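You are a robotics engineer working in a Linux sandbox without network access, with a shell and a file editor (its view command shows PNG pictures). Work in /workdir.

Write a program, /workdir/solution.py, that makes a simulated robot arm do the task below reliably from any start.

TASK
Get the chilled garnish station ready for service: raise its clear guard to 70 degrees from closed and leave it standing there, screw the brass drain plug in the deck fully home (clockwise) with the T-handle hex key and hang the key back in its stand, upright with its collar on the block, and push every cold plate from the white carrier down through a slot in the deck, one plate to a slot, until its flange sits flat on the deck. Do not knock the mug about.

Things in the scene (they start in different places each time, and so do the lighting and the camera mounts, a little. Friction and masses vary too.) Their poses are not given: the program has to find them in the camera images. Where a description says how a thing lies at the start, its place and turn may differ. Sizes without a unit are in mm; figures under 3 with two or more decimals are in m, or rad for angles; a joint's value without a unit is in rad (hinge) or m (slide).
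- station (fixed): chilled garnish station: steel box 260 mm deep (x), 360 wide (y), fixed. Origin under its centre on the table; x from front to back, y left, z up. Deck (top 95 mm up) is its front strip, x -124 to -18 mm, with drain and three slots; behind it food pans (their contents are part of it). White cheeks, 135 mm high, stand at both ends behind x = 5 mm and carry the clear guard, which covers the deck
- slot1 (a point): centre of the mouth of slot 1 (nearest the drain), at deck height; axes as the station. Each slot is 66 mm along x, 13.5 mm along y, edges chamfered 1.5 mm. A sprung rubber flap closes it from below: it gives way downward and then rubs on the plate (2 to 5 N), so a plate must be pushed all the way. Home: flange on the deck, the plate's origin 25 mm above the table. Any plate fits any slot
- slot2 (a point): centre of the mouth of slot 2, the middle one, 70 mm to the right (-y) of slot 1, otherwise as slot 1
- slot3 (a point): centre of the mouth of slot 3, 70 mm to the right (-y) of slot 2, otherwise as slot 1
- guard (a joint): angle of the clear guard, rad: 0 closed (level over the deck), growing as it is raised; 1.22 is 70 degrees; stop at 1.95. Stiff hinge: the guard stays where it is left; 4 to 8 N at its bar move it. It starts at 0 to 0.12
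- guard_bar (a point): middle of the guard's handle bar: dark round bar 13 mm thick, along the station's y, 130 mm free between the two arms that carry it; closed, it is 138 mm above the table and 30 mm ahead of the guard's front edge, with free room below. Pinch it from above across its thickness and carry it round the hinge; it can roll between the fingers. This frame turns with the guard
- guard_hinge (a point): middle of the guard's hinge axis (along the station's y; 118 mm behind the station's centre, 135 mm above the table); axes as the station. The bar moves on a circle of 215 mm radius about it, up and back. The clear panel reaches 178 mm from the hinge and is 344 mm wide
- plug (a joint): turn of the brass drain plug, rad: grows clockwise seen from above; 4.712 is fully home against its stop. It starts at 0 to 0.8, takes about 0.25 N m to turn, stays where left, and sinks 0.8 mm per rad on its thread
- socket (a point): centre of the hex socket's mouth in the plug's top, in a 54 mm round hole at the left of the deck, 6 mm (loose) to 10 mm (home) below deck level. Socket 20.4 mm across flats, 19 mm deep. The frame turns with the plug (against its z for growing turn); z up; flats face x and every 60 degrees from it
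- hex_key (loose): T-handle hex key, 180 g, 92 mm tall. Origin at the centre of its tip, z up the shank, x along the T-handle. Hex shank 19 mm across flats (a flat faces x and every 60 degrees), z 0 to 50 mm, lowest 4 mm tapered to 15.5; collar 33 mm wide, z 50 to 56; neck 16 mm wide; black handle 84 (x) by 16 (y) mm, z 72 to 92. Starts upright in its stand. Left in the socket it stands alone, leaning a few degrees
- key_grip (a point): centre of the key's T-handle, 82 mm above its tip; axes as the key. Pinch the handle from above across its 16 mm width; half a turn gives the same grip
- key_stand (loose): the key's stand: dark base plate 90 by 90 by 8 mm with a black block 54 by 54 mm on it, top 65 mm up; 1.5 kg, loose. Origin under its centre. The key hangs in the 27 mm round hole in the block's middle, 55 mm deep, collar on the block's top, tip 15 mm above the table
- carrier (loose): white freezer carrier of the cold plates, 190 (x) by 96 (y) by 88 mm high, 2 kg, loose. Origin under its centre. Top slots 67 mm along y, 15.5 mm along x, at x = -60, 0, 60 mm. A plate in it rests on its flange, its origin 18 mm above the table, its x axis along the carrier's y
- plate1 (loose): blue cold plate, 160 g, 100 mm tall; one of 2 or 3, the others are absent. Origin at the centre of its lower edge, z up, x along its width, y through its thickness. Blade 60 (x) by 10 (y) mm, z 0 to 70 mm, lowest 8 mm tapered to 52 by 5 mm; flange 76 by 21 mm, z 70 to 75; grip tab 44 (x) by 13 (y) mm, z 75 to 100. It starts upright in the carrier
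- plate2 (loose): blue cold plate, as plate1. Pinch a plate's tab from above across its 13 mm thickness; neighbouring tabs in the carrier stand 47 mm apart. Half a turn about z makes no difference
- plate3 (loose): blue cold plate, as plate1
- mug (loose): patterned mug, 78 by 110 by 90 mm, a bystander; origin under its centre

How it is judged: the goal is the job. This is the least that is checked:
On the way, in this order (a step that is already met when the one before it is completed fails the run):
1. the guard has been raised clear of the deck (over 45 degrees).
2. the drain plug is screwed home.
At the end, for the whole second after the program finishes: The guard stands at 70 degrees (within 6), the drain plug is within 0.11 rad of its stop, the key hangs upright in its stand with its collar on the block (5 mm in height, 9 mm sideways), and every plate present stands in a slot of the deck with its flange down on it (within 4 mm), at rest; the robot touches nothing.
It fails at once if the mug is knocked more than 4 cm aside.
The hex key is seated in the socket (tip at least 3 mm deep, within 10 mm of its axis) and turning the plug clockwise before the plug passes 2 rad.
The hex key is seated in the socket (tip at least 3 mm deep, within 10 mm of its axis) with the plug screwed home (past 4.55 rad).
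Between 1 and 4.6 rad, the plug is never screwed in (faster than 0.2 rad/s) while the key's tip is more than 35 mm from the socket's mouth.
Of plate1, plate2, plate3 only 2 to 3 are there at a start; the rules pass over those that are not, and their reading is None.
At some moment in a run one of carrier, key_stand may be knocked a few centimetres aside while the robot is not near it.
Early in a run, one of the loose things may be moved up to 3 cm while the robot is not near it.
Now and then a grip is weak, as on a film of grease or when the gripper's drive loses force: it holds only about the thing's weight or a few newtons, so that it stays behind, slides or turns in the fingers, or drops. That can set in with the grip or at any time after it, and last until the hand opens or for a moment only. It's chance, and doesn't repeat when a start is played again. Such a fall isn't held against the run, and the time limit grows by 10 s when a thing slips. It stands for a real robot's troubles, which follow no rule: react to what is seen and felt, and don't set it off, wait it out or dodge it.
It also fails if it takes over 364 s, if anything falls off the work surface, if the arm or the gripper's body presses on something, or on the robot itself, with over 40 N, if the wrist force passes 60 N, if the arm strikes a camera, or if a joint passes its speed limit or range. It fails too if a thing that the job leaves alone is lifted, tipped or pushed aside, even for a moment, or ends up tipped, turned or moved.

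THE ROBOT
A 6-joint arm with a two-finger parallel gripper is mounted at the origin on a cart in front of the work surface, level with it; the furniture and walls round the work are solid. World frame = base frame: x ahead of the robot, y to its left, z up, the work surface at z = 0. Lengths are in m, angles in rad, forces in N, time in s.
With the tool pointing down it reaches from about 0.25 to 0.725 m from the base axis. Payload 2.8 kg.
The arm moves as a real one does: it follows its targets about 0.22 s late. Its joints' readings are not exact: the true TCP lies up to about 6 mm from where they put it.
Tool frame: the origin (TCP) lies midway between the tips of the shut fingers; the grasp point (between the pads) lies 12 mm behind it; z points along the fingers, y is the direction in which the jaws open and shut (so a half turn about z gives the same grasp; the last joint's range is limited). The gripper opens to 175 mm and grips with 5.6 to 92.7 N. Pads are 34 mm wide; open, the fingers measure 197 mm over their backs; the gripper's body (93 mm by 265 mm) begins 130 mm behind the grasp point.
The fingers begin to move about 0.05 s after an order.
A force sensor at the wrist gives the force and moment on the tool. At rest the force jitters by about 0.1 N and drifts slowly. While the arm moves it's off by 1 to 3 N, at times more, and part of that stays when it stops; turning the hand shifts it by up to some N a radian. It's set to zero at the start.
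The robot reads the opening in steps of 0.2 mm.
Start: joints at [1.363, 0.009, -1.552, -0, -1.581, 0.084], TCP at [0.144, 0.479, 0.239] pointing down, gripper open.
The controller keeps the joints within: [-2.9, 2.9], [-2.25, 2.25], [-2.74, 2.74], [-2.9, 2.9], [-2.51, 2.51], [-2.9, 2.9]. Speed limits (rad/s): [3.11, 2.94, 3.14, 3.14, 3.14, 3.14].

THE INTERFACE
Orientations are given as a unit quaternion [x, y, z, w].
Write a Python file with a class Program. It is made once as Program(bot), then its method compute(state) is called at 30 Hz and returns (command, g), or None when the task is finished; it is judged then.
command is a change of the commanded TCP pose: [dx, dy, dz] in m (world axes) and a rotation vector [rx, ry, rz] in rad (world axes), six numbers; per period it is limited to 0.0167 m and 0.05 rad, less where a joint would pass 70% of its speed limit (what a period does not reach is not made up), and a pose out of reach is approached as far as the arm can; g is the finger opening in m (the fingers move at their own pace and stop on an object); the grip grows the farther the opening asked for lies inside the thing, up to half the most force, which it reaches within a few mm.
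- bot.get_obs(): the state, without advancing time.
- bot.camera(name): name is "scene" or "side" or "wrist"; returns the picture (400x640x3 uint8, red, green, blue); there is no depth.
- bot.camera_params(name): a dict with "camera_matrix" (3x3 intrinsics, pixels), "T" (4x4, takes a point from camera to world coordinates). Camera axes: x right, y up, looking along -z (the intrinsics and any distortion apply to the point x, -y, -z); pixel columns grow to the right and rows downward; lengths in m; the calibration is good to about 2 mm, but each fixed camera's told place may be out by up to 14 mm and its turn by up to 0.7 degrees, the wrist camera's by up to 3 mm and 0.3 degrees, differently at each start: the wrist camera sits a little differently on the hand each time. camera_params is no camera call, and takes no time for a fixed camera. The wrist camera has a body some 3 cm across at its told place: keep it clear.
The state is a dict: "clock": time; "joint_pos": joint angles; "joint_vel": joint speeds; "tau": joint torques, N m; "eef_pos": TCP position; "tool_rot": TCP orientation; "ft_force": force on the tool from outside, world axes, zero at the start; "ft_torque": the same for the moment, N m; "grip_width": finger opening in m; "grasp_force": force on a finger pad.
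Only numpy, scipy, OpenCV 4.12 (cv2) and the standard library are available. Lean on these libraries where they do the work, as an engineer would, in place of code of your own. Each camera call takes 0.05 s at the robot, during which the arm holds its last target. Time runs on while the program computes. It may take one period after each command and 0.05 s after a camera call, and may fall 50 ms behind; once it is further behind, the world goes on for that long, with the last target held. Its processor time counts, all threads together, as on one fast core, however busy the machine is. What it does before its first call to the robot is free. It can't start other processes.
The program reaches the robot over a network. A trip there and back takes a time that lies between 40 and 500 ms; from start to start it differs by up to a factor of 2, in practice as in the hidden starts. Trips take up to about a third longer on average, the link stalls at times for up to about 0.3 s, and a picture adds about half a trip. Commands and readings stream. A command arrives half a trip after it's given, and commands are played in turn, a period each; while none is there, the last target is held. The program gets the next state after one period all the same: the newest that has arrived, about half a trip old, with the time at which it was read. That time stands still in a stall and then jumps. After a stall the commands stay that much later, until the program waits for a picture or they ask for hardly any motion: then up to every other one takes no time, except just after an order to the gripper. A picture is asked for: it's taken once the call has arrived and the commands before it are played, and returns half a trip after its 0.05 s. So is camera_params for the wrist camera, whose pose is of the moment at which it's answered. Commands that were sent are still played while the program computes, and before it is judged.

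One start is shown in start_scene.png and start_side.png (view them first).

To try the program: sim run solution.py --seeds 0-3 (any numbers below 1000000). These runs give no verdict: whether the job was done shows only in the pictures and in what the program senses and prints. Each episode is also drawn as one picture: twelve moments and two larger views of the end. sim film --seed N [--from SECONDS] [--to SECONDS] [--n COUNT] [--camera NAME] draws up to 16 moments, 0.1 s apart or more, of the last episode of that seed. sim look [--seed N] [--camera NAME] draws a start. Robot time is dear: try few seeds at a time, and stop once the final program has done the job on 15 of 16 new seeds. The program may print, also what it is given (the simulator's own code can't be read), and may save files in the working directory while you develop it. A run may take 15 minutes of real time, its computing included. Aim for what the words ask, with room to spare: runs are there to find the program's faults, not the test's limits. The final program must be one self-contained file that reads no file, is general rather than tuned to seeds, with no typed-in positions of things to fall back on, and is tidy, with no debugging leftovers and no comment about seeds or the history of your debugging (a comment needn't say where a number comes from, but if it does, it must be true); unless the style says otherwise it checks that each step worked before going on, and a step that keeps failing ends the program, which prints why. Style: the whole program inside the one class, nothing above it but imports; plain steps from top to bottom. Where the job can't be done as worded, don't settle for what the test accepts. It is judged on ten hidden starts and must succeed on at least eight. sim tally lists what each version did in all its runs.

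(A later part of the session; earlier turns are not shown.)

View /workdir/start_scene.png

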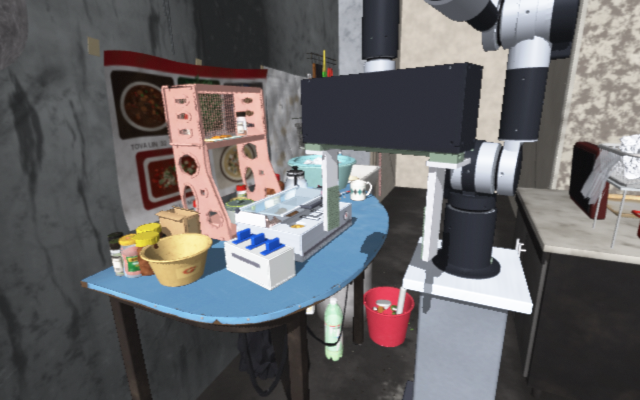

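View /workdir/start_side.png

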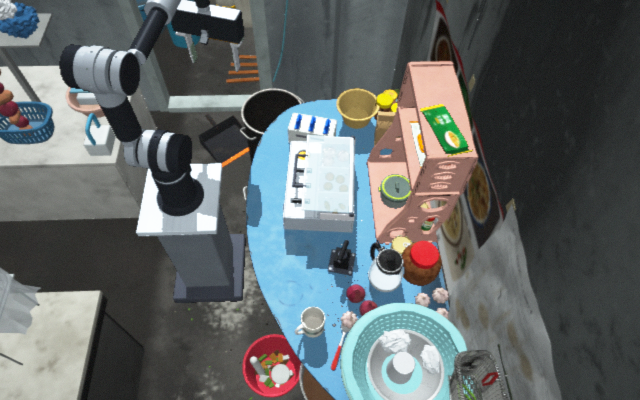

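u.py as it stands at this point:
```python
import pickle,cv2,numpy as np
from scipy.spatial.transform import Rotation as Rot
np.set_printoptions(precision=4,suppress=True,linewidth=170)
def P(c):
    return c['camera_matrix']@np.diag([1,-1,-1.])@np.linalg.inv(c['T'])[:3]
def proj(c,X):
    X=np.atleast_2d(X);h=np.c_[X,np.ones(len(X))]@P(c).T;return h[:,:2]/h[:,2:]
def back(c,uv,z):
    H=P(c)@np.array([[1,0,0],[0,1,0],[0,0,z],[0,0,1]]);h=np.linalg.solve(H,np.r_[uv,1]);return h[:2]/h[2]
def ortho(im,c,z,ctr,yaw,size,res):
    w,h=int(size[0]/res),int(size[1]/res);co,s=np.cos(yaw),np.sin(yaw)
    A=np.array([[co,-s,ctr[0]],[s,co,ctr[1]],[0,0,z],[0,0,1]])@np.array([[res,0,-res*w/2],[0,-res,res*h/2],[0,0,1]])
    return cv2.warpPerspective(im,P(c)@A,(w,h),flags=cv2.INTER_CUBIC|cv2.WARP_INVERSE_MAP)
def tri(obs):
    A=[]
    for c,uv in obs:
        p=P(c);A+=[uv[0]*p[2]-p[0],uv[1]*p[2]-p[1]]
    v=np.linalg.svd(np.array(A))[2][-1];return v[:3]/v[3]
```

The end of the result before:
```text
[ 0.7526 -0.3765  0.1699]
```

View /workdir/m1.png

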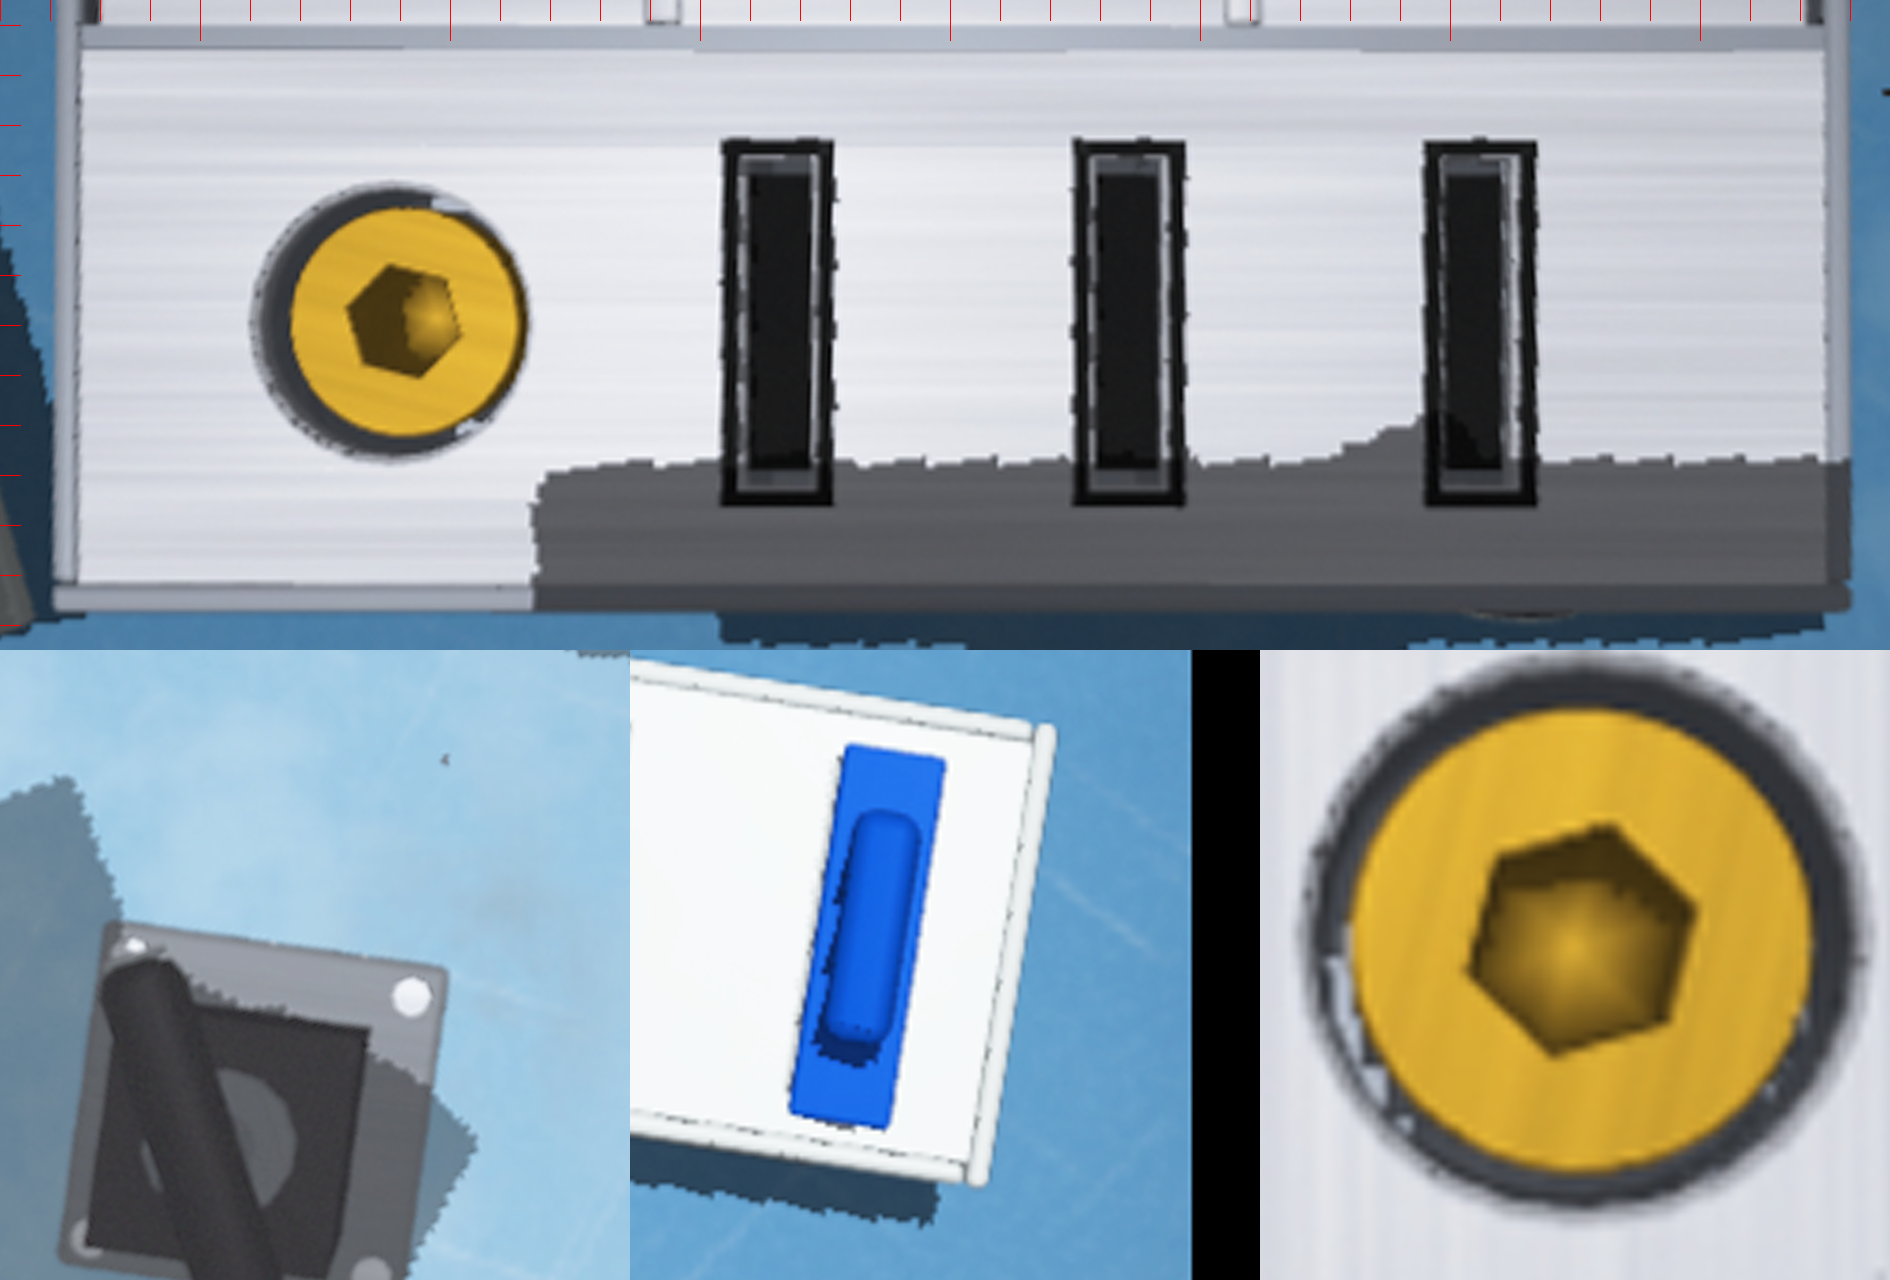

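```bash
cd /workdir; cat > solution.py <<'E'
import cv2
import numpy as np
from scipy.optimize import least_squares
from scipy.spatial.transform import Rotation


class Program:
    """Raises the guard, screws the drain plug home, hangs up the key and loads the cold plates.

    Poses are 4x4 matrices in the frame of the arm's own readings. Steps that take time are
    generators which yield one command per period. Things are found by matching their
    outlines to the edges in the wrist camera's pictures.
    """

    PERIOD = 1 / 30

    # The station, in its own frame.
    DECK = 0.095
    ROW_X = -0.072
    SLOT_Y = (0.035, -0.035, -0.105)
    SOCKET_Y = 0.112
    GUARD_OPEN = np.radians(70)
    PLUG_HOME = 4.712

    HEX = np.pi / 3
    HEX_PLAY = np.radians(8.4)      # free turn of the key in the socket, each way
    KEY_DEPTH = 0.016
    CARRY = 0.255                   # TCP height at which the gripper's body clears the guard
    MARGIN = 0.018                  # room kept between the hand and the guard
    TRIES = 5

    class Failed(Exception):
        """A step keeps failing."""

    class Slipped(Exception):
        """The grip no longer holds the thing as it was taken."""

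    def __init__(self, bot):
        cv2.setNumThreads(1)
        self.bot = bot
        self.make_outlines()
        self.state = None
        self.stalled = 0            # periods since the last new reading
        self.opening = 0.175
        self.pinched = None         # thickness of what the fingers should be holding
        self.in_hand = None         # pose of the held thing in the tool frame
        self.steps = self.run()

    def compute(self, state):
        fresh = self.state is None or state["clock"] > self.state["clock"]
        self.stalled = 0 if fresh else self.stalled + 1
        self.state = state
        try:
            return next(self.steps, None)
        except self.Failed as reason:
            print("Stopped:", reason)
            return None

    # ------------------------------------------------------------------ the job

    def run(self):
        self.read_setup()
        yield from self.find_station()
        yield from self.raise_guard()
        yield from self.calibrate()
        yield from self.find_stand()
        yield from self.screw_plug_home()
        yield from self.hang_key()
        yield from self.load_plates()
        yield from self.check_result()
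        print("The station is ready.")

    def read_setup(self):
        """Reads the camera's place on the hand and times a trip over the network."""
        self.target = self.tool()
        camera = self.bot.camera_params("wrist")
        self.trip = float(np.clip(self.bot.get_obs()["clock"] - self.state["clock"], 0.15, 0.6))
        self.lens = camera["camera_matrix"] @ np.diag([1.0, -1.0, -1.0])
        self.mount = np.linalg.inv(self.target) @ camera["T"]

    def find_station(self):
        """Looks over the table ahead of the robot for the deck's slots and drain."""
        for reach in (0.40, 0.50, 0.32):
            view = self.frame(reach, 0, 0.36)
            shot = yield from self.look(self.hand(view @ self.frame(y=-0.07, yaw=np.pi / 2)))
            area = self.frame(reach - self.ROW_X)
            guess, score = self.search(shot, self.deck_edges, area, 0.16, np.arange(-0.5, 0.5, 0.02))
            self.station, match = self.locate(shot, self.deck_edges, guess, (0.005, 0.005, 0.003, 0.03))
            self.note("station", score, match, self.station)
            if match > 0.5:
                return
        raise self.Failed("the station is not to be seen")

    # ------------------------------------------------------------------ guard

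    def raise_guard(self):
        for _ in range(self.TRIES):
            yield from self.measure_guard()
            if abs(self.guard - self.GUARD_OPEN) < np.radians(2):
                return
            try:
                yield from self.swing_guard()
            except self.Slipped:
                print("The bar slipped; taking it again.")
            yield from self.release(0.05)
            yield from self.move(self.target @ self.frame(z=-0.06))
        raise self.Failed("the guard does not come to 70 degrees")

    def measure_guard(self):
        self.opening = 0.175
        view = self.station @ self.frame(-0.13, -0.07, 0.39, np.pi / 2)
        shot = yield from self.look(self.hand(view))
        station, _ = self.locate(shot, self.deck_edges, self.station, (0.005, 0.005, 0.003, 0.03))
        angles = np.arange(-0.02, 1.6, 0.005)
        slopes = self.slopes(shot["grey"])
        scores = [self.agreement(shot, slopes, self.bar_edges, self.guard_frame(station, a)) for a in angles]
        rough = angles[np.argmax(scores)]
        (change,), match = self.fit(
            [shot], self.bar_edges, lambda x: (self.guard_frame(station, rough + x[0]), self.mount), [0.05])
        self.note("guard", rough, change, max(scores), match, station)
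        if match < 0.4:
            raise self.Failed("the guard's bar is not to be seen")
        self.guard = rough + change

    def guard_frame(self, station, angle):
        return station @ self.frame(0.118, 0, 0.135, pitch=angle)

    def bar_grip(self, angle, depth):
        """Hand on the bar; it leans towards the robot as the guard rises, away from what stands behind."""
        bar = (self.guard_frame(np.eye(4), angle) @ self.frame(-0.215, 0, 0.003))[:3, 3]
        across = self.station @ self.frame(*bar, pitch=-0.22 * angle) @ self.frame(yaw=np.pi / 2)
        return self.hand(across) @ self.frame(z=depth)

    def swing_guard(self):
        """Carries the bar round the hinge, giving way to forces that do not turn the guard."""
        start, depth = self.guard, 0.025
        self.opening = 0.05
        yield from self.move(self.bar_grip(start, -0.035))
        yield from self.move(self.bar_grip(start, depth), 0.08)
        yield from self.settle()
        rest = self.state["ft_force"].copy()
        yield from self.pinch(0.013)
        give = self.tool()[:3, 3] - self.target[:3, 3]
        swing = self.GUARD_OPEN + 0.008 - start
        for share in self.ramp(1 + 4 * abs(swing)):
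            angle = start + share * swing
            free = self.guard_frame(self.station, angle)[:3, :2]
            force = (self.state["ft_force"] - rest) @ free
            give += free @ (force - np.clip(force, -4, 4)) * 0.0002 * self.PERIOD
            rolled = 0.0065 * 1.22 * abs(angle - start)     # the bar rolls towards the fingertips
            yield self.command(self.frame(*give) @ self.bar_grip(angle, depth - rolled))
        yield from self.settle()

    # ------------------------------------------------------------------ calibration

    def calibrate(self):
        """Finds the deck's height by touch, then the station and the camera's mount from three views."""
        shots = []
        for yaw in (1.5, 0, -1.5):
            view = self.station @ self.frame(-0.13, -0.02 * yaw, 0.17, yaw)
            shots.append((yield from self.look(self.hand(view))))
        self.opening = 0.0
        spot = self.station @ self.frame(self.ROW_X - 0.02, 0.0, self.DECK)
        yield from self.move(self.hand(spot @ self.frame(z=0.04)))
        yield from self.move(self.hand(spot @ self.frame(z=0.009)))
        if not (yield from self.press(self.hand(spot @ self.frame(z=-0.009)), 4)):
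            raise self.Failed("the deck is not where it was seen")
        self.station[2, 3] = self.tool()[2, 3] - self.DECK
        yield from self.rise(0.17)

        def place(x):
            return (self.station @ self.frame(x[0], x[1], 0, x[2]), self.mount @ self.twist(x[3:]))

        x, match = self.fit(shots, self.deck_edges, place, [0.01, 0.01, 0.03] + [0.003] * 3 + [0.004] * 3, 10)
        self.station, self.mount = place(x)
        self.note("calibration", x, match, self.station)
        if match < 0.6:
            raise self.Failed("the views of the deck do not agree")
        self.socket_offset = np.zeros(3)
        self.plug = 0.4
        self.read_plug(shots[1])

    # ------------------------------------------------------------------ key and plug

    def socket(self):
        """The socket's mouth, with the station's axes."""
        height = self.DECK - 0.006 - 0.0008 * self.plug
        return self.frame(*self.socket_offset) @ self.station @ self.frame(self.ROW_X, self.SOCKET_Y, height)

    def read_plug(self, shot):
        """Sets the plug's turn to the one nearest the expected that fits the hexagon in the picture."""
        expected = self.socket() @ self.frame(yaw=-self.plug)
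        guess, score = self.search(shot, self.socket_edges, expected, 0.004, np.linspace(-0.52, 0.52, 27))
        seen, match = self.locate(shot, self.socket_edges, guess, (0.003, 0.003, 0, 0.1))
        self.note("plug", score, match, np.linalg.inv(expected) @ seen)
        if match < 0.5:
            raise self.Failed("the socket is not to be seen")
        self.plug -= self.yaw_of(np.linalg.inv(expected) @ seen)

    def survey(self, side):
        """Looks straight down on the table at the left (1) or right (-1) of the station."""
        self.opening = 0.175
        spot = self.station @ self.frame(-0.03, side * 0.33)
        yield from self.rise(self.CARRY)
        shot = yield from self.look(self.hand(self.station @ self.frame(-0.07, side * 0.33, 0.30), 0.2))
        return shot, spot

    def find_stand(self):
        for side in (1, -1):
            shot, area = yield from self.survey(side)
            if len(self.plates_in(shot, area, 0.018)) >= 2:
                continue
            self.stand, match = self.stand_in(shot, area, 0.17)
            if match > 0.5:
                self.stand_side = side
                return
        raise self.Failed("the key's stand is not to be seen")

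    def stand_in(self, shot, area, span):
        guess, score = self.search(shot, self.base_edges, area, span, np.arange(0, np.pi / 2, 0.05))
        stand, match = self.locate(shot, self.stand_edges, guess, (0.005, 0.005, 0, 0.05))
        self.note("stand", score, match, stand)
        return stand, match

    def key_in(self, shot, edges, expected, span):
        guess, score = self.search(shot, edges, expected, span, np.arange(-1.57, 1.57, 0.04))
        key, match = self.locate(shot, edges, guess, (0.003, 0.003, 0, 0.05))
        self.note("key", score, match, key)
        return key, match

    def take_key(self):
        """Finds the key in its stand and lifts it out."""
        self.opening = 0.13
        above = self.frame(*self.stand[:2, 3], self.station[2, 3], self.yaw_of(self.station))
        yield from self.travel(self.hand(above @ self.frame(-0.07, 0, 0.2)))
        shot = yield from self.look()
        self.stand, match = self.stand_in(shot, self.stand, 0.06)
        key, match = self.key_in(shot, self.hung_key_edges, self.stand @ self.frame(z=0.015), 0.006)
        if match < 0.4:
            raise self.Failed("the key is not in its stand")
        key, grip = self.choose_grip(key, 0.063, (0.35, 0.45, 0.55), self.socket() @ self.frame(z=-self.KEY_DEPTH))
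        yield from self.move(self.frame(z=0.07) @ key @ grip)
        shot = yield from self.look()
        key, match = self.key_in(shot, self.hung_key_edges, key, 0.02)
        yield from self.grasp(key, grip, 0.016, 0.07)

    def stroke_limits(self):
        """The turns of the held key over the socket between which the hand clears the guard."""
        def clear(yaw):
            poses = (self.socket() @ self.frame(z=z, yaw=yaw) for z in (-self.KEY_DEPTH, 0.025))
            return all(self.clearance(self.carrying(pose)) > self.MARGIN for pose in poses)

        low = high = 0.0
        while low > -1.2 and clear(low - 0.03):
            low -= 0.03
        while high < 1.2 and clear(high + 0.03):
            high += 0.03
        self.note("limits", low, high)
        if high - low < self.HEX + self.HEX_PLAY:
            raise self.Failed("there is no room to turn the key")
        return low, high

    def screw_plug_home(self):
        """The hand cannot turn far beside the guard, so the key is set in afresh for each stroke."""
        yield from self.take_key()
        low, high = self.stroke_limits()
        for _ in range(10):
            start = high - (high + self.plug) % self.HEX
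            seat = self.socket() @ self.frame(yaw=start)
            yield from self.travel(self.carrying(seat @ self.frame(z=0.025)))
            yield from self.check_hold(self.handle_edges)
            self.socket_offset += yield from self.insert(seat, self.KEY_DEPTH, 0.0025, "the socket")
            if (yield from self.stroke(start, low)):
                break
        else:
            raise self.Failed("the plug does not reach its stop")
        shot = yield from self.look(self.carrying(self.socket() @ self.frame(0, -0.05, 0.04)))
        self.read_plug(shot)
        self.note("plug end", self.plug)

    def stroke(self, start, low):
        """Turns the seated key clockwise and lifts it out. Tells whether the plug met its stop."""
        seat = self.socket() @ self.frame(z=-self.KEY_DEPTH)
        home = start - self.HEX_PLAY - (self.PLUG_HOME - self.plug)
        end = max(home, low + 0.15) if home - 0.15 > low else low
        if home - 0.15 <= low:
            end = max(low, home + 0.1)
        rest = self.state["ft_torque"][2]
        for share in self.ramp(0.3 + (start - end) / 0.8):
            yield self.command(self.carrying(seat @ self.frame(yaw=start + share * (end - start))))
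        stopped = False
        while end <= home and end > home - 0.15 and not stopped:
            end -= 0.1 * self.PERIOD
            yield self.command(self.carrying(seat @ self.frame(yaw=end)))
            stopped = self.state["ft_torque"][2] - rest > 0.6
        yield from self.settle()
        stopped = self.state["ft_torque"][2] - rest > 0.6
        turned = start - self.yaw_of(np.linalg.inv(seat) @ self.tool() @ self.in_hand) - self.HEX_PLAY
        self.note("stroke", start, end, turned, self.state["ft_torque"][2] - rest)
        self.plug = self.PLUG_HOME if stopped else self.plug + max(turned, 0)
        free = self.frame(yaw=start - turned - 0.03)
        yield from self.move(self.carrying(seat @ free))
        yield from self.move(self.carrying(self.socket() @ free @ self.frame(z=0.025)), 0.06)
        return stopped

    def hang_key(self):
        best = max(np.arange(-1.6, 1.7, 0.2), key=lambda yaw: min(self.clearance(
            self.carrying(self.upright(self.stand, 0.015, yaw))), 2 * self.MARGIN) - 0.002 * abs(yaw))
        view = self.upright(self.stand, 0.15, best)
        views = [self.carrying(view @ self.frame(y=y)) for y in (-0.085, 0.085)]
        yield from self.travel(max(views, key=self.clearance))
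        shot = yield from self.look()
        self.stand, match = self.stand_in(shot, self.stand, 0.06)
        if match < 0.4:
            raise self.Failed("the key's stand is not to be seen")
        mouth = self.upright(self.stand, 0.065, best)
        yield from self.move(self.carrying(mouth @ self.frame(z=0.08)))
        yield from self.check_hold(self.handle_edges)
        yield from self.insert(mouth, 0.046, 0.005, "the stand")
        seated = yield from self.press(self.carrying(mouth @ self.frame(z=-0.056)), 5)
        self.note("hung", seated, np.linalg.inv(mouth) @ self.tool() @ self.in_hand)
        yield from self.release(0.045)
        yield from self.rise(0.15)
        self.opening = 0.13
        shot = yield from self.look()
        self.key_in(shot, self.hung_key_edges, self.stand @ self.frame(z=0.015), 0.006)

    def upright(self, thing, height, yaw):
        """A frame above a thing's origin, turned by yaw from the station's axes."""
        return self.frame(*(thing[:3, 3] + [0, 0, height]), self.yaw_of(self.station) + yaw)

    # ------------------------------------------------------------------ plates

    def plates_in(self, shot, area, height, span=0.2):
        """Upright plates whose origin is at the given height and within span of the area's middle."""
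        red, green, blue = cv2.split(shot["image"].astype(np.float32))
        mask = ((green < 0.58 * blue) & (red < 0.5 * blue) & (blue > 35)).astype(np.uint8)
        count, labels, stats, centres = cv2.connectedComponentsWithStats(mask)
        plates = []
        for centre in centres[1:][stats[1:, cv2.CC_STAT_AREA] > 400]:
            spot = self.ground(shot, centre, area[2, 3] + height + 0.08)
            if np.hypot(*(spot - area[:2, 3])) > span:
                continue
            near = self.frame(*spot, area[2, 3] + height)
            guess, score = self.search(shot, self.flange_edges, near, 0.012, np.arange(0, np.pi, 0.05))
            plate, match = self.locate(shot, self.flange_edges, guess, (0.003, 0.003, 0, 0.05))
            self.note("plate", score, match, plate)
            if match > 0.45:
                plates.append(plate)
        return plates

    def load_plates(self):
        for slot_y in self.SLOT_Y:
            shot, area = yield from self.survey(-self.stand_side)
            plates = self.plates_in(shot, area, 0.018)
            if not plates:
                return
            mouth = self.station @ self.frame(self.ROW_X, slot_y, self.DECK)
            yield from self.take_plate(plates[0], mouth)
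            yield from self.seat_plate(mouth)

    def take_plate(self, plate, mouth):
        plate, grip = self.choose_grip(plate, 0.078, (0.12, 0.25, 0.35, 0.45, 0.55), mouth @ self.frame(z=-0.07))
        self.opening = 0.09
        yield from self.travel(self.frame(z=0.06) @ plate @ grip)
        shot = yield from self.look()
        guess, score = self.search(shot, self.flange_edges, plate, 0.028, np.arange(-0.3, 0.3, 0.04))
        plate, match = self.locate(shot, self.flange_edges, guess, (0.003, 0.003, 0, 0.05))
        self.note("plate close", score, match, plate)
        yield from self.grasp(plate, grip, 0.013, 0.085)

    def seat_plate(self, mouth):
        yield from self.travel(self.carrying(mouth @ self.frame(z=0.04)))
        yield from self.check_hold(self.flange_edges)
        shift = yield from self.insert(mouth, 0.065, 0.004, "the slot")
        seated = yield from self.press(self.carrying(self.frame(*shift) @ mouth @ self.frame(z=-0.077)), 10)
        self.note("seated", seated, np.linalg.inv(mouth) @ self.tool() @ self.in_hand)
        yield from self.release(0.04)
        yield from self.rise(0.16)

    def check_result(self):
        self.opening = 0.175
        shot = yield from self.look(self.hand(self.station @ self.frame(-0.14, -0.035, 0.2)))
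        self.plates_in(shot, self.station @ self.frame(self.ROW_X, -0.035), 0.025, 0.1)
        yield from self.rise(0.39)
        yield from self.measure_guard()

    # ------------------------------------------------------------------ holding things

    def choose_grip(self, thing, lowest, tilts, goal):
        """The least tilted grip that clears the guard, both here and with the thing at its goal.

        The pads' lowest corner is at `lowest` on the thing's axis. Returns the thing's pose
        (possibly half a turn round) and the hand's pose relative to it.
        """
        options = []
        for tilt in tilts:
            grip = self.hand(self.frame(0.01 * np.tan(tilt), 0, lowest + 0.017 * np.sin(tilt)), tilt)
            for pose in (thing, thing @ self.frame(yaw=np.pi)):
                twist = abs(self.wrist_turn(pose @ grip))
                path = [self.frame(z=z) @ end @ grip for z in (0, 0.04, 0.08, 0.12) for end in (pose, goal)]
                room = min(map(self.clearance, path))
                if twist < 2.65:
                    options.append((min(room, self.MARGIN) - 0.002 * tilt - 0.0001 * twist, room, pose, grip))
        _, room, pose, grip = max(options, key=lambda option: option[0])
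        self.note("grip", room, pose, grip)
        if room < 0.005:
            raise self.Failed("the guard is in the way of every grip")
        return pose, grip

    def grasp(self, thing, grip, thickness, lift):
        self.opening = thickness + 0.028
        self.in_hand = np.linalg.inv(grip)
        yield from self.move(self.frame(z=0.04) @ thing @ grip)
        yield from self.move(thing @ grip, 0.08)
        yield from self.settle()
        yield from self.pinch(thickness)
        yield from self.move(self.frame(z=lift) @ thing @ grip, 0.1)

    def pinch(self, thickness):
        self.opening = thickness - 0.006
        yield from self.wait(self.trip + 0.55)
        self.pinched = thickness

    def release(self, opening):
        self.pinched = None
        self.opening = opening
        yield from self.wait(0.45)

    def carrying(self, pose):
        """The hand pose that puts the held thing at the given pose."""
        return pose @ np.linalg.inv(self.in_hand)

    def check_hold(self, edges):
        """Looks at the held thing and corrects its pose in the hand if it has slid."""
        shot = yield from self.look()
        expected = shot["tool"] @ self.in_hand
        seen, match = self.locate(shot, edges, expected, (0.004, 0.001, 0.02, 0.01), 9)
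        self.note("hold", match, np.linalg.inv(expected) @ seen)

    def insert(self, mouth, depth, step, name):
        """Feels the held thing's tip into an opening and lowers it. Returns the sideways shift it took."""
        ring = [step * np.array([np.cos(a), np.sin(a), 0]) for a in np.arange(6) * self.HEX]
        for shift in [np.zeros(3)] + ring:
            aim = self.frame(*shift) @ mouth
            yield from self.move(self.carrying(aim @ self.frame(z=0.003)), 0.08)
            if not (yield from self.press(self.carrying(aim @ self.frame(z=-0.005)), 10)):
                break
            self.note("blocked", shift)
            yield from self.move(self.frame(z=0.005) @ self.target)
        else:
            raise self.Failed(f"cannot find the way into {name}")
        yield from self.move(self.carrying(aim @ self.frame(z=-depth)), 0.04)
        yield from self.settle()
        pushed = (self.tool()[:3, 3] - self.target[:3, 3]) * [1, 1, 0]
        self.note("inserted", pushed, self.state["ft_force"])
        return shift + pushed

    # ------------------------------------------------------------------ motion

    def tool(self):
        pose = np.eye(4)
        pose[:3, :3] = Rotation.from_quat(self.state["tool_rot"]).as_matrix()
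        pose[:3, 3] = self.state["eef_pos"]
        return pose

    def command(self, pose):
        """One period's command towards a pose. Watches the grip on the way."""
        if self.pinched is not None and abs(self.state["grip_width"] - self.pinched) > 0.0035:
            self.pinched = None
            raise self.Slipped
        shift = pose[:3, 3] - self.target[:3, 3]
        turn = Rotation.from_matrix(pose[:3, :3] @ self.target[:3, :3].T).as_rotvec()
        self.target = pose
        return np.r_[shift, turn], self.opening

    def ramp(self, seconds):
        """Shares of the way, one per period, starting and ending gently."""
        return (1 - np.cos(np.linspace(0, np.pi, int(seconds / self.PERIOD) + 2)[1:])) / 2

    def move(self, pose, speed=0.24):
        """A straight move; the hand turns the way that keeps the last joint in its range."""
        start = self.coordinates(self.target)
        way = self.coordinates(pose) - start
        seconds = np.hypot(np.linalg.norm(way[:3]) / speed, np.linalg.norm(way[3:]) / 0.85)
        if seconds > 1e-4:
            for share in self.ramp(max(seconds, 0.6 * np.sqrt(seconds))):
                yield self.command(self.from_coordinates(start + share * way))

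    def rise(self, height):
        yield from self.move(self.frame(z=max(0, height - self.target[2, 3])) @ self.target, 0.15)

    def travel(self, pose):
        """Goes to a pose; if that is far, over everything and round the front of the guard."""
        start, end = (np.linalg.inv(self.station) @ p[:, 3] for p in (self.target, pose))
        if np.hypot(*(end - start)[:2]) > 0.02:
            yield from self.rise(self.CARRY)
            over = self.frame(z=max(0, self.CARRY - pose[2, 3])) @ pose
            for point, hand in ((start, self.target), (end, over)):
                if point[0] > -0.03 and abs(end[1] - start[1]) > 0.1:
                    yield from self.move(self.frame(*self.station[:3, 0] * (-0.04 - point[0])) @ hand)
            yield from self.move(over)
        yield from self.move(pose, 0.15)

    def wait(self, seconds):
        until = self.state["clock"] + seconds
        while self.state["clock"] < until:
            yield self.command(self.target)

    def settle(self):
        """Waits until the commands have been played and the arm stands still."""
        yield from self.wait(self.trip + 0.2)
        until = self.state["clock"] + 1.5
        while np.abs(self.state["joint_vel"]).max() > 0.015 and self.state["clock"] < until:
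            yield self.command(self.target)

    def press(self, pose, limit):
        """Creeps down to a pose. Stops and returns True if the upward force grows by the limit."""
        yield from self.settle()
        rest = self.state["ft_force"][2]
        start, way = self.target, pose[:3, 3] - self.target[:3, 3]
        speed = 0.0024 / (self.trip + 0.3)      # keeps the force that builds up unseen near 25 N
        share, finish = 0.0, np.inf
        while self.state["ft_force"][2] - rest < limit:
            if self.state["clock"] > finish:
                return False
            if share < 1 and self.stalled < 3:
                share = min(1, share + speed * self.PERIOD / np.linalg.norm(way))
                finish = self.state["clock"] + self.trip + 0.35
            yield self.command(self.frame(*share * way) @ start)
        yield self.command(self.frame(z=self.tool()[2, 3] - self.target[2, 3] - 0.0008) @ self.target)
        yield from self.settle()
        return True

    def coordinates(self, pose):
        """Position, heading (counted from the arm's own bearing) and tilt of a hand pose."""
        axis = np.cross([0, 0, -1], pose[:3, 2])
        tilt = axis / np.sinc(np.arccos(np.clip(-pose[2, 2], -1, 1)) / np.pi)
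        heading = self.yaw_of(Rotation.from_rotvec(-tilt).as_matrix() @ pose[:3, :3])
        bearing = np.arctan2(pose[1, 3], pose[0, 3])
        return np.r_[pose[:3, 3], bearing + self.wrap(heading - bearing), tilt[:2]]

    def from_coordinates(self, c):
        return self.twist(np.r_[c[:3], c[4:], 0]) @ self.hand(self.frame(yaw=c[3]))

    def wrist_turn(self, pose):
        """Roughly the last joint's angle at a hand pose."""
        wrist = pose @ [0, 0, -0.42, 1]
        return np.arctan2(wrist[1], wrist[0]) + 0.1 - self.coordinates(pose)[3]

    def clearance(self, pose):
        """Distance from the guard to the fingers, the gripper's body, the camera and the wrist."""
        points = self.guard_points @ (np.linalg.inv(pose) @ self.guard_frame(self.station, self.guard))[:3].T
        boxes = (([0, 0, -0.07], [0.02, 0.06, 0.07]), ([0, 0, -0.2], [0.0465, 0.1325, 0.058]),
                 (self.mount[:3, 3], [0.018] * 3), ([0, 0, -0.35], [0.05, 0.05, 0.1]))
        return min(np.linalg.norm(np.maximum(np.abs(points - centre) - half, 0), axis=1).min()
                   for centre, half in boxes) - 0.0065

    # ------------------------------------------------------------------ vision

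    def look(self, pose=None):
        """Takes a wrist picture with the arm at rest."""
        if pose is not None:
            yield from self.move(pose)
        yield from self.settle()
        image = self.bot.camera("wrist")
        self.state = self.bot.get_obs()
        return self.develop(image, self.tool())

    def develop(self, image, tool):
        """A picture with the channels in which the things stand out darker than their surroundings."""
        red, green, blue = cv2.split(cv2.GaussianBlur(image.astype(np.float32), (0, 0), 0.6))
        return {"image": image, "tool": tool,
                "grey": (red + green + blue) / 3 + 10,
                "table": 60 + 100 * (blue - red) / (blue + red + 20),
                "plate": 260 - (blue - green)}

    def make_outlines(self):
        """An outline is its channels and rows of point, direction and edge radius; dark lies to the left."""
        def line(a, b, radius=0.0):
            a, b = np.array(a, float), np.array(b, float)
            length = np.linalg.norm(b - a)
            count = max(3, round(length / 0.002))
            points = a + np.outer((np.arange(count) + 0.5) / count, b - a)
            return np.c_[points, np.tile(np.r_[(b - a) / length, radius], (count, 1))]

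        def polygon(corners, z, trim=0.0015):
            sides = []
            for a, b in zip(corners, np.roll(corners, -1, axis=0)):
                cut = (b - a) * trim / np.linalg.norm(b - a)
                sides.append(line([*(a + cut), z], [*(b - cut), z]))
            return np.vstack(sides)

        def box(x, y, z, length, width):
            return polygon(np.array([[-1, -1], [1, -1], [1, 1], [-1, 1]]) * [length / 2, width / 2] + [x, y], z)

        def ring(x, y, z, radius, sense=1):
            a = np.linspace(0, 2 * np.pi, round(radius * 3000), endpoint=False)
            return np.c_[x + radius * np.cos(a), y + radius * np.sin(a), z + 0 * a,
                         -sense * np.sin(a), sense * np.cos(a), 0 * a, 0 * a]

        def rod(a, b, radius):
            return np.vstack([line(a, b, radius), line(b, a, radius)])

        slots = [box(self.ROW_X, y, self.DECK, 0.0732, 0.0224) for y in self.SLOT_Y]
        self.deck_edges = ("grey",), np.vstack(slots + [ring(self.ROW_X, self.SOCKET_Y, self.DECK, 0.027)])
        arms = [rod([-0.206, y, 0.003], [-0.188, y, 0.003], 0.0045) for y in (-0.07, 0.07)]
        self.bar_edges = ("grey",), np.vstack(arms + [rod([-0.215, -0.062, 0.003], [-0.215, 0.062, 0.003], 0.0065)])
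        corners = np.radians(np.arange(30, 390, 60))
        self.socket_edges = ("grey",), polygon(0.01178 * np.c_[np.cos(corners), np.sin(corners)], 0)
        base = box(0, 0, 0.008, 0.09, 0.09)
        self.base_edges = ("grey", "table"), base
        self.stand_edges = ("grey",), np.vstack([base, box(0, 0, 0.065, 0.054, 0.054)])
        ends = [line([x, -0.1 * x, 0.082], [x, 0.1 * x, 0.082]) for x in (-0.042, 0.042)]
        handle = np.vstack([rod([-0.037, 0, 0.082], [0.037, 0, 0.082], 0.008)] + 2 * ends)
        collar = ring(0, 0, 0.056, 0.0165, -1)
        self.handle_edges = ("grey",), handle[np.abs(handle[:, 0]) > 0.02]
        self.hung_key_edges = ("grey",), np.vstack([handle, collar[np.abs(collar[:, 1]) > 0.009]])
        self.flange_edges = ("plate",), box(0, 0, 0.075, 0.076, 0.021)

        panel = [(x, y, 0, 1) for x in np.linspace(-0.178, 0, 13) for y in np.linspace(-0.172, 0.172, 36)]
        handle_bar = [(x, y, 0.003, 1) for x in (-0.215, -0.197) for y in np.linspace(-0.07, 0.07, 15)]
        self.guard_points = np.array(panel + handle_bar)

    def projection(self, shot, mount=None):
        camera = shot["tool"] @ (self.mount if mount is None else mount)
        return self.lens @ np.linalg.inv(camera)[:3], camera[:3, 3]

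    def plane(self, shot, height):
        """Homography from world x, y at a height to pixels."""
        return self.projection(shot)[0] @ np.array([[1, 0, 0], [0, 1, 0], [0, 0, height], [0, 0, 1]])

    def ground(self, shot, pixel, height):
        point = np.linalg.solve(self.plane(shot, height), [*pixel, 1])
        return point[:2] / point[2]

    def project(self, shot, edges, pose, mount=None):
        """Pixels of an outline, and the unit normals there that point to its bright side."""
        matrix, eye = self.projection(shot, mount)
        rows = edges[1]
        points, along = rows[:, :3] @ pose[:3, :3].T + pose[:3, 3], rows[:, 3:6] @ pose[:3, :3].T
        outward = np.cross(along, eye - points)
        points = points + rows[:, 6:] * outward / np.linalg.norm(outward, axis=1, keepdims=True)
        pixels, ahead = (cv2.perspectiveTransform(p[None], matrix)[0] for p in (points, points + 1e-4 * along))
        normals = (ahead - pixels) @ [[0, 1], [-1, 0]]
        return pixels, normals / np.linalg.norm(normals, axis=1, keepdims=True)

    @staticmethod
    def sample(image, pixels):
        return cv2.remap(image, pixels.astype(np.float32), None, cv2.INTER_LINEAR, borderMode=cv2.BORDER_REPLICATE)

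    @staticmethod
    def slopes(channel):
        """Gradient directions, of nearly unit length wherever there is an edge."""
        smooth = cv2.GaussianBlur(np.log(np.maximum(channel, 5)), (0, 0), 0.8)
        slope = np.dstack([cv2.Sobel(smooth, cv2.CV_32F, *order) / 8 for order in ((1, 0), (0, 1))])
        return slope / (np.linalg.norm(slope, axis=2, keepdims=True) + 0.025)

    def agreement(self, shot, slopes, edges, pose):
        pixels, normals = self.project(shot, edges, pose)
        return np.mean(np.sum(self.sample(slopes, pixels[None])[0] * normals, axis=1))

    def search(self, shot, edges, expected, span, yaws):
        """The best match of an outline within span of a pose, over turns about the vertical."""
        height = np.mean(edges[1][:, :3] @ expected[2, :3]) + expected[2, 3]
        cell = (self.projection(shot)[1][2] - height) / self.lens[0, 0]
        inner = int(np.linalg.norm((edges[1][:, :3] @ expected[:3, :3].T)[:, :2], axis=1).max() / cell) + 25
        reach = int(span / cell) + 1
        corner = expected[:2, 3] - (inner + reach) * cell
        to_pixels = self.plane(shot, height) @ [[cell, 0, corner[0]], [0, cell, corner[1]], [0, 0, 1]]
        size = (2 * (inner + reach) + 1,) * 2
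        field = np.mean([self.slopes(cv2.warpPerspective(
            shot[name], to_pixels, size, flags=cv2.INTER_LINEAR | cv2.WARP_INVERSE_MAP,
            borderMode=cv2.BORDER_REPLICATE)) for name in edges[0]], axis=0)
        best = (-np.inf, None)
        for yaw in yaws:
            pose = self.frame(*expected[:3, 3], yaw) @ self.frame(*-expected[:3, 3]) @ expected
            pixels, normals = self.project(shot, edges, pose)
            cells, out = (cv2.perspectiveTransform(p[None], np.linalg.inv(to_pixels))[0]
                          for p in (pixels, pixels + normals))
            column, row = np.clip(np.round(cells).astype(int) - reach, 0, 2 * inner).T
            template = np.zeros((2 * inner + 1, 2 * inner + 1, 2), np.float32)
            np.add.at(template, (row, column), (out - cells) / np.linalg.norm(out - cells, axis=1, keepdims=True))
            _, score, _, at = cv2.minMaxLoc(cv2.matchTemplate(field, template, cv2.TM_CCORR))
            if score / len(cells) > best[0]:
                best = (score / len(cells), self.frame(*(np.array(at) - reach) * cell) @ pose)
        return best[1], best[0]

    def fit(self, shots, edges, place, spreads, reach=4):
        """Fits parameters x, expected within their spreads of zero, so that the outline meets the edges seen.

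        place(x) gives the thing's pose and the camera's mount. Also returns the share of the outline that matches.
        """
        spreads = np.array(spreads, float)
        x = np.zeros(len(spreads))
        for radius in (reach, reach / 2 + 1, 2):
            found = [self.edges_near(shot[edges[0][0]], *self.project(shot, edges, *place(x * spreads)), radius)
                     for shot in shots]

            def misses(x):
                return np.concatenate([
                    np.sum((self.project(shot, edges, *place(x * spreads))[0] - pixels) * normals, axis=1)[clear]
                    for shot, (pixels, normals, clear) in zip(shots, found)])

            x = least_squares(lambda x: np.r_[np.arcsinh(2 * misses(x)), 2 * x], x, max_nfev=10).x
        return x * spreads, np.sum(np.abs(misses(x)) < 1) / (len(shots) * len(edges[1]))

    def edges_near(self, channel, pixels, normals, radius):
        """The steepest rise along each normal within a radius, and whether it is a clear edge."""
        offsets = np.arange(-radius - 0.5, radius + 0.6, 0.25)
        profile = self.sample(channel, pixels[:, None] + offsets[:, None] * normals[:, None])
        rise = profile[:, 4:] - profile[:, :-4]
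        offsets = offsets[2:-2]
        peak = np.argmax(rise * (1 - 0.5 * (offsets / radius) ** 2), axis=1)
        weight = np.maximum(rise - 0.5 * rise[np.arange(len(peak)), peak, None], 0)
        weight = weight * (np.abs(offsets - offsets[peak, None]) <= 1.5) + 1e-9
        shift = weight @ offsets / weight.sum(axis=1)
        clear = rise[np.arange(len(peak)), peak] > 2 + 0.04 * profile.mean(axis=1)
        return pixels + shift[:, None] * normals, normals, clear

    def locate(self, shot, edges, guess, spreads, reach=4):
        """Refines a pose in its own x, y, z and yaw; a spread of zero holds that one fixed."""
        x, match = self.fit([shot], edges, lambda x: (guess @ self.frame(*x), self.mount), spreads, reach)
        return guess @ self.frame(*x), match

    # ------------------------------------------------------------------ geometry

    @staticmethod
    def frame(x=0.0, y=0.0, z=0.0, yaw=0.0, pitch=0.0):
        cy, sy, cp, sp = np.cos(yaw), np.sin(yaw), np.cos(pitch), np.sin(pitch)
        return np.array([[cy * cp, -sy, cy * sp, x], [sy * cp, cy, sy * sp, y], [-sp, 0, cp, z], [0, 0, 0, 1]])

    @staticmethod
    def twist(vector):
        """A pose from a shift and a rotation vector."""
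        pose = np.eye(4)
        pose[:3, :3] = Rotation.from_rotvec(vector[3:]).as_matrix()
        pose[:3, 3] = vector[:3]
        return pose

    def hand(self, frame, tilt=0.0):
        """The hand pointing down at a frame's origin, camera towards its +x, leaning by tilt towards its -x."""
        return frame @ self.frame(pitch=-tilt) @ np.diag([1.0, -1.0, -1.0, 1.0])

    @staticmethod
    def yaw_of(pose):
        return np.arctan2(pose[1, 0], pose[0, 0])

    @staticmethod
    def wrap(angle):
        return (angle + np.pi) % (2 * np.pi) - np.pi

    def note(self, *things):
        pass
E
cat > devtail.py <<'E'


import pickle, sys, time, traceback
np.set_printoptions(precision=4, suppress=True, linewidth=200)
Base = Program
class Program(Base):
    def __init__(s, bot):
        super().__init__(bot); s.log=[]; s.shots=[]; s.fits=[]; s.cpu=0
    def tag(s):
        g=s.steps; n=[]
        while g is not None and hasattr(g,'gi_code'):
            n.append(g.gi_code.co_name); g=g.gi_yieldfrom
        return '/'.join(n[1:])
    def compute(s, st):
        t=time.process_time()
        try: r=super().compute(st)
        except Exception: traceback.print_exc(file=sys.stdout); r=None
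        s.cpu+=time.process_time()-t
        s.log.append(dict(st,q=s.coordinates(s.target),tag=s.tag(),g=s.opening,wt=s.wrist_turn(s.target)))
        if r is None:
            name='d/r_%04d.pkl'%(int(abs(s.lens[0,0]*1e3+s.lens[0,2]*1e4))%10000)
            print('saved',name,'cpu',round(s.cpu,1),'trip',s.trip)
            pickle.dump((s.log,s.shots,s.fits,s.lens,s.mount),open(name,'wb'))
        return r
    def develop(s,image,tool):
        d=super().develop(image,tool); d['n']=len(s.shots); s.shots.append((image,tool,s.state['clock'],s.mount.copy())); return d
    def fit(s,shots,edges,place,spreads,reach=4):
        x,m=super().fit(shots,edges,place,spreads,reach)
        for sh in shots: s.fits.append((sh['n'],s.project(sh,edges,*place(x))[0],m,place(x)[0]))
        return x,m
    def note(s,*a):
        def f(v):
            if isinstance(v,np.ndarray) and v.shape==(4,4): return '[%.1f %.1f %.1f yaw %.1f tilt %.1f]'%(*(v[:3,3]*1e3),np.degrees(s.yaw_of(v)),np.degrees(np.arccos(min(1,abs(v[2,2])))))
            if isinstance(v,(float,np.floating)): return '%.3f'%v
            return str(v)
        print('%.1f #%d'%(s.state['clock'],len(s.shots)-1),*map(f,a))
E
cat > t1.py <<'E'
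from u import *
import solution,time
p=solution.Program(None); p.note=lambda *a:print('  ',*[ (np.r_[v[:3,3]*1e3,np.degrees(p.yaw_of(v))].round(1) if getattr(v,'shape',0)==(4,4) else v) for v in a])
def load(f):
    out=[]
    for n,im,c,o in pickle.load(open(f,'rb'))[1]:
        if n!='wrist': out.append(None);continue
        p.state=o;T=p.tool();p.lens=c['camera_matrix']@np.diag([1,-1,-1.]);p.mount=np.linalg.inv(T)@c['T'];out.append(p.develop(im,T))
    return out
A=[x for x in load('d/p1.pkl') if x];B=load('d/p2.pkl')
t=time.time()
g,sc=p.search(A[6],p.deck_edges,p.frame(.472),.16,np.arange(-.5,.5,.02));print(time.time()-t)
st,m=p.locate(A[6],p.deck_edges,g,(.005,.005,.003,.03));p.note(g,sc,st,m,time.time()-t)
for sh in (A[6],B[0],B[5],B[6]):
    s2,m=p.locate(sh,p.deck_edges,st,(.005,.005,.003,.03))
    an=np.arange(-.02,1.6,.005);sl=p.slopes(sh['grey']);S=[p.agreement(sh,sl,p.bar_edges,p.guard_frame(s2,a)) for a in an];r=an[np.argmax(S)]
    p.note(s2,m,r,max(S),p.fit([sh],p.bar_edges,lambda x:(p.guard_frame(s2,r+x[0]),p.mount),[.05]))
st[2,3]=-.0028;p.station=st
pl=lambda x:(st@p.frame(x[0],x[1],0,x[2]),p.mount@p.twist(x[3:]))
t=time.time();x,m=p.fit(B[7:10],p.deck_edges,pl,[.01,.01,.03]+[.003]*3+[.004]*3,10);print(x,m,time.time()-t)
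p.station,p.mount=pl(x);p.note(p.station)
for i in (6,7,8,9,10,11): p.note(*p.locate(B[i],p.deck_edges,p.station,(.005,.005,.003,.03)))
p.socket_offset=np.zeros(3)
for i in (7,8,9,10): p.plug=.4;p.read_plug(B[i]);print(p.plug)
for sh in (A[3],A[4],B[11],B[12],B[13]):
    t=time.time();s,m=p.stand_in(sh,p.station@p.frame(-.03,-.33),.17);p.key_in(sh,p.hung_key_edges,s@p.frame(z=.015),.006);print(time.time()-t)
p.stand_in(A[2],p.station@p.frame(-.03,.33),.17)
for sh in (A[1],A[2],B[14],B[15]): p.plates_in(sh,p.station@p.frame(-.03,.33),.018);print()
p.guard=1.22
for tilt in (0,.12,.25,.35,.45,.55):
    grip=p.hand(p.frame(0.01*np.tan(tilt),0,.063+.017*np.sin(tilt)),tilt);p.in_hand=np.linalg.inv(grip)
    try:p.stroke_limits()
    except Exception as e:print(e)
    grip=p.hand(p.frame(0.01*np.tan(tilt),0,.078+.017*np.sin(tilt)),tilt)
    print(tilt,[round(p.clearance(p.station@p.frame(-.072,.035,z)@grip),4) for z in (.025,.06,.1,.17)])
E
python3 t1.py
```

```text
2.2241201400756836
   [530.9  28.9   0.   -8. ] 0.6997809776893029 [531.6  29.3  -1.9  -7.8] 0.7891737891737892 2.3330652713775635
   [531.6  29.3  -2.   -7.8] 0.7834757834757835 0.05 0.6535123135953196 (array([0.0158]), np.float64(0.73125))
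   [531.7  29.1  -0.7  -7.9] 0.6381766381766382 0.13000000000000003 0.5721268662022142 (array([-0.0156]), np.float64(0.61875))
   [530.5  28.1   0.8  -8. ] 0.9943019943019943 1.1800000000000002 0.6375690920396451 (array([-0.0013]), np.float64(0.76875))
   [530.3  28.7  -1.6  -7.8] 0.9943019943019943 1.1500000000000001 0.4114967378129091 (array([0.0011]), np.float64(0.2875))
[-0.0011  0.0038 -0.0004 -0.0018  0.0033  0.0001  0.0016 -0.0013 -0.0007] 0.9553656220322887 0.5656912326812744
   [531.1  33.2  -2.8  -7.8]
   [529.7  32.8  -2.4  -7.9] 0.9943019943019943
   [530.8  33.4  -2.8  -7.7] 0.9886039886039886
   [531.2  32.8  -3.   -7.9] 0.9629629629629629
   [531.2  33.3  -2.8  -7.8] 0.9259259259259259
   [531.8  32.7  -1.6  -7.8] 0.9544159544159544
   [530.4  33.2  -2.1  -8. ] 0.8404558404558404
   plug 0.8879849116007487 1.0 [-0.1 -0.2  0.   7.5]
0.2695080012841816
   plug 0.8725058237711588 1.0 [ 0.5 -0.1  0.   7.5]
0.26909706877975187
   plug 0.8546282450358073 0.9583333333333334 [ 0.2 -0.1  0.   9.3]
0.23841186133458456
   plug 0.9098955790201823 1.0 [ 1.1 -0.1  0.   8.8]
0.24574171663266595
   stand 0.6384207259776981 0.6727941176470589 [ 432.3 -290.6   -2.8   -8.1]
   key 0.6280533212130187 0.47540983606557374 [ 433.7 -295.6   12.2  -74.1]
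1.0276892185211182
   stand 0.7515537350676781 0.7904411764705882 [ 431.6 -290.8   -2.8   -8. ]
   key 0.7581767723208568 0.7131147540983607 [ 431.7 -291.7   12.2  -72.7]
1.2275068759918213
   stand 0.6334325213764989 0.5330882352941176 [ 432.2 -291.1   -2.8   82. ]
   key 0.6705736879442559 0.3442622950819672 [ 431.8 -295.3   12.2  108.1]
1.7322001457214355
   stand 0.6497581393219704 0.7536764705882353 [ 431.4 -291.2   -2.8   -8.1]
   key 0.6213575894715356 0.6311475409836066 [ 431.8 -292.3   12.2  -71.9]
1.7071723937988281
   stand 0.7290238668752271 0.7132352941176471 [ 431.8 -291.    -2.8   -8. ]
   key 0.6898963803150615 0.4672131147540984 [ 431.8 -291.2   12.2  -73.2]
1.5114703178405762
   stand 0.2376374976579533 0.16911764705882354 [451.4 515.4  -2.8  23.3]
   plate 0.726391092936198 0.7555555555555555 [560.5 359.7  15.2  98.5]
   plate 0.8684486389160156 1.0 [442.4 342.4  15.2  98.3]

   plate 0.8699971516927083 1.0 [561.3 359.5  15.2  98.1]
   plate 0.8616641574435764 1.0 [442.7 342.3  15.2  98.3]

   plate 0.866656748453776 1.0 [506.5 368.2  15.2  98.3]
   plate 0.5646439022488065 0.7444444444444445 [388.7 351.2  15.2  98.2]

   plate 0.8634464687771267 1.0 [387.7 351.2  15.2  98.3]
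   plate 0.5510060628255208 0.4777777777777778 [507.3 368.2  15.2 101.4]

   limits -0.6000000000000003 0.3900000000000001
there is no room to turn the key
0 [np.float64(0.0107), np.float64(0.0231), np.float64(0.0598), np.float64(0.0827)]
   limits -0.7500000000000004 0.5400000000000003
0.12 [np.float64(0.0371), np.float64(0.0504), np.float64(0.0816), np.float64(0.0997)]
   limits -0.8700000000000006 0.6900000000000004
0.25 [np.float64(0.0676), np.float64(0.0802), np.float64(0.1002), np.float64(0.1075)]
   limits -0.9900000000000007 0.8100000000000005
0.35 [np.float64(0.0914), np.float64(0.1027), np.float64(0.1139), np.float64(0.1077)]
   limits -1.0800000000000007 0.9000000000000006
0.45 [np.float64(0.1148), np.float64(0.1248), np.float64(0.1276), np.float64(0.1061)]
   limits -1.2000000000000008 0.9900000000000007
0.55 [np.float64(0.1378), np.float64(0.1425), np.float64(0.1288), np.float64(0.1047)]
```

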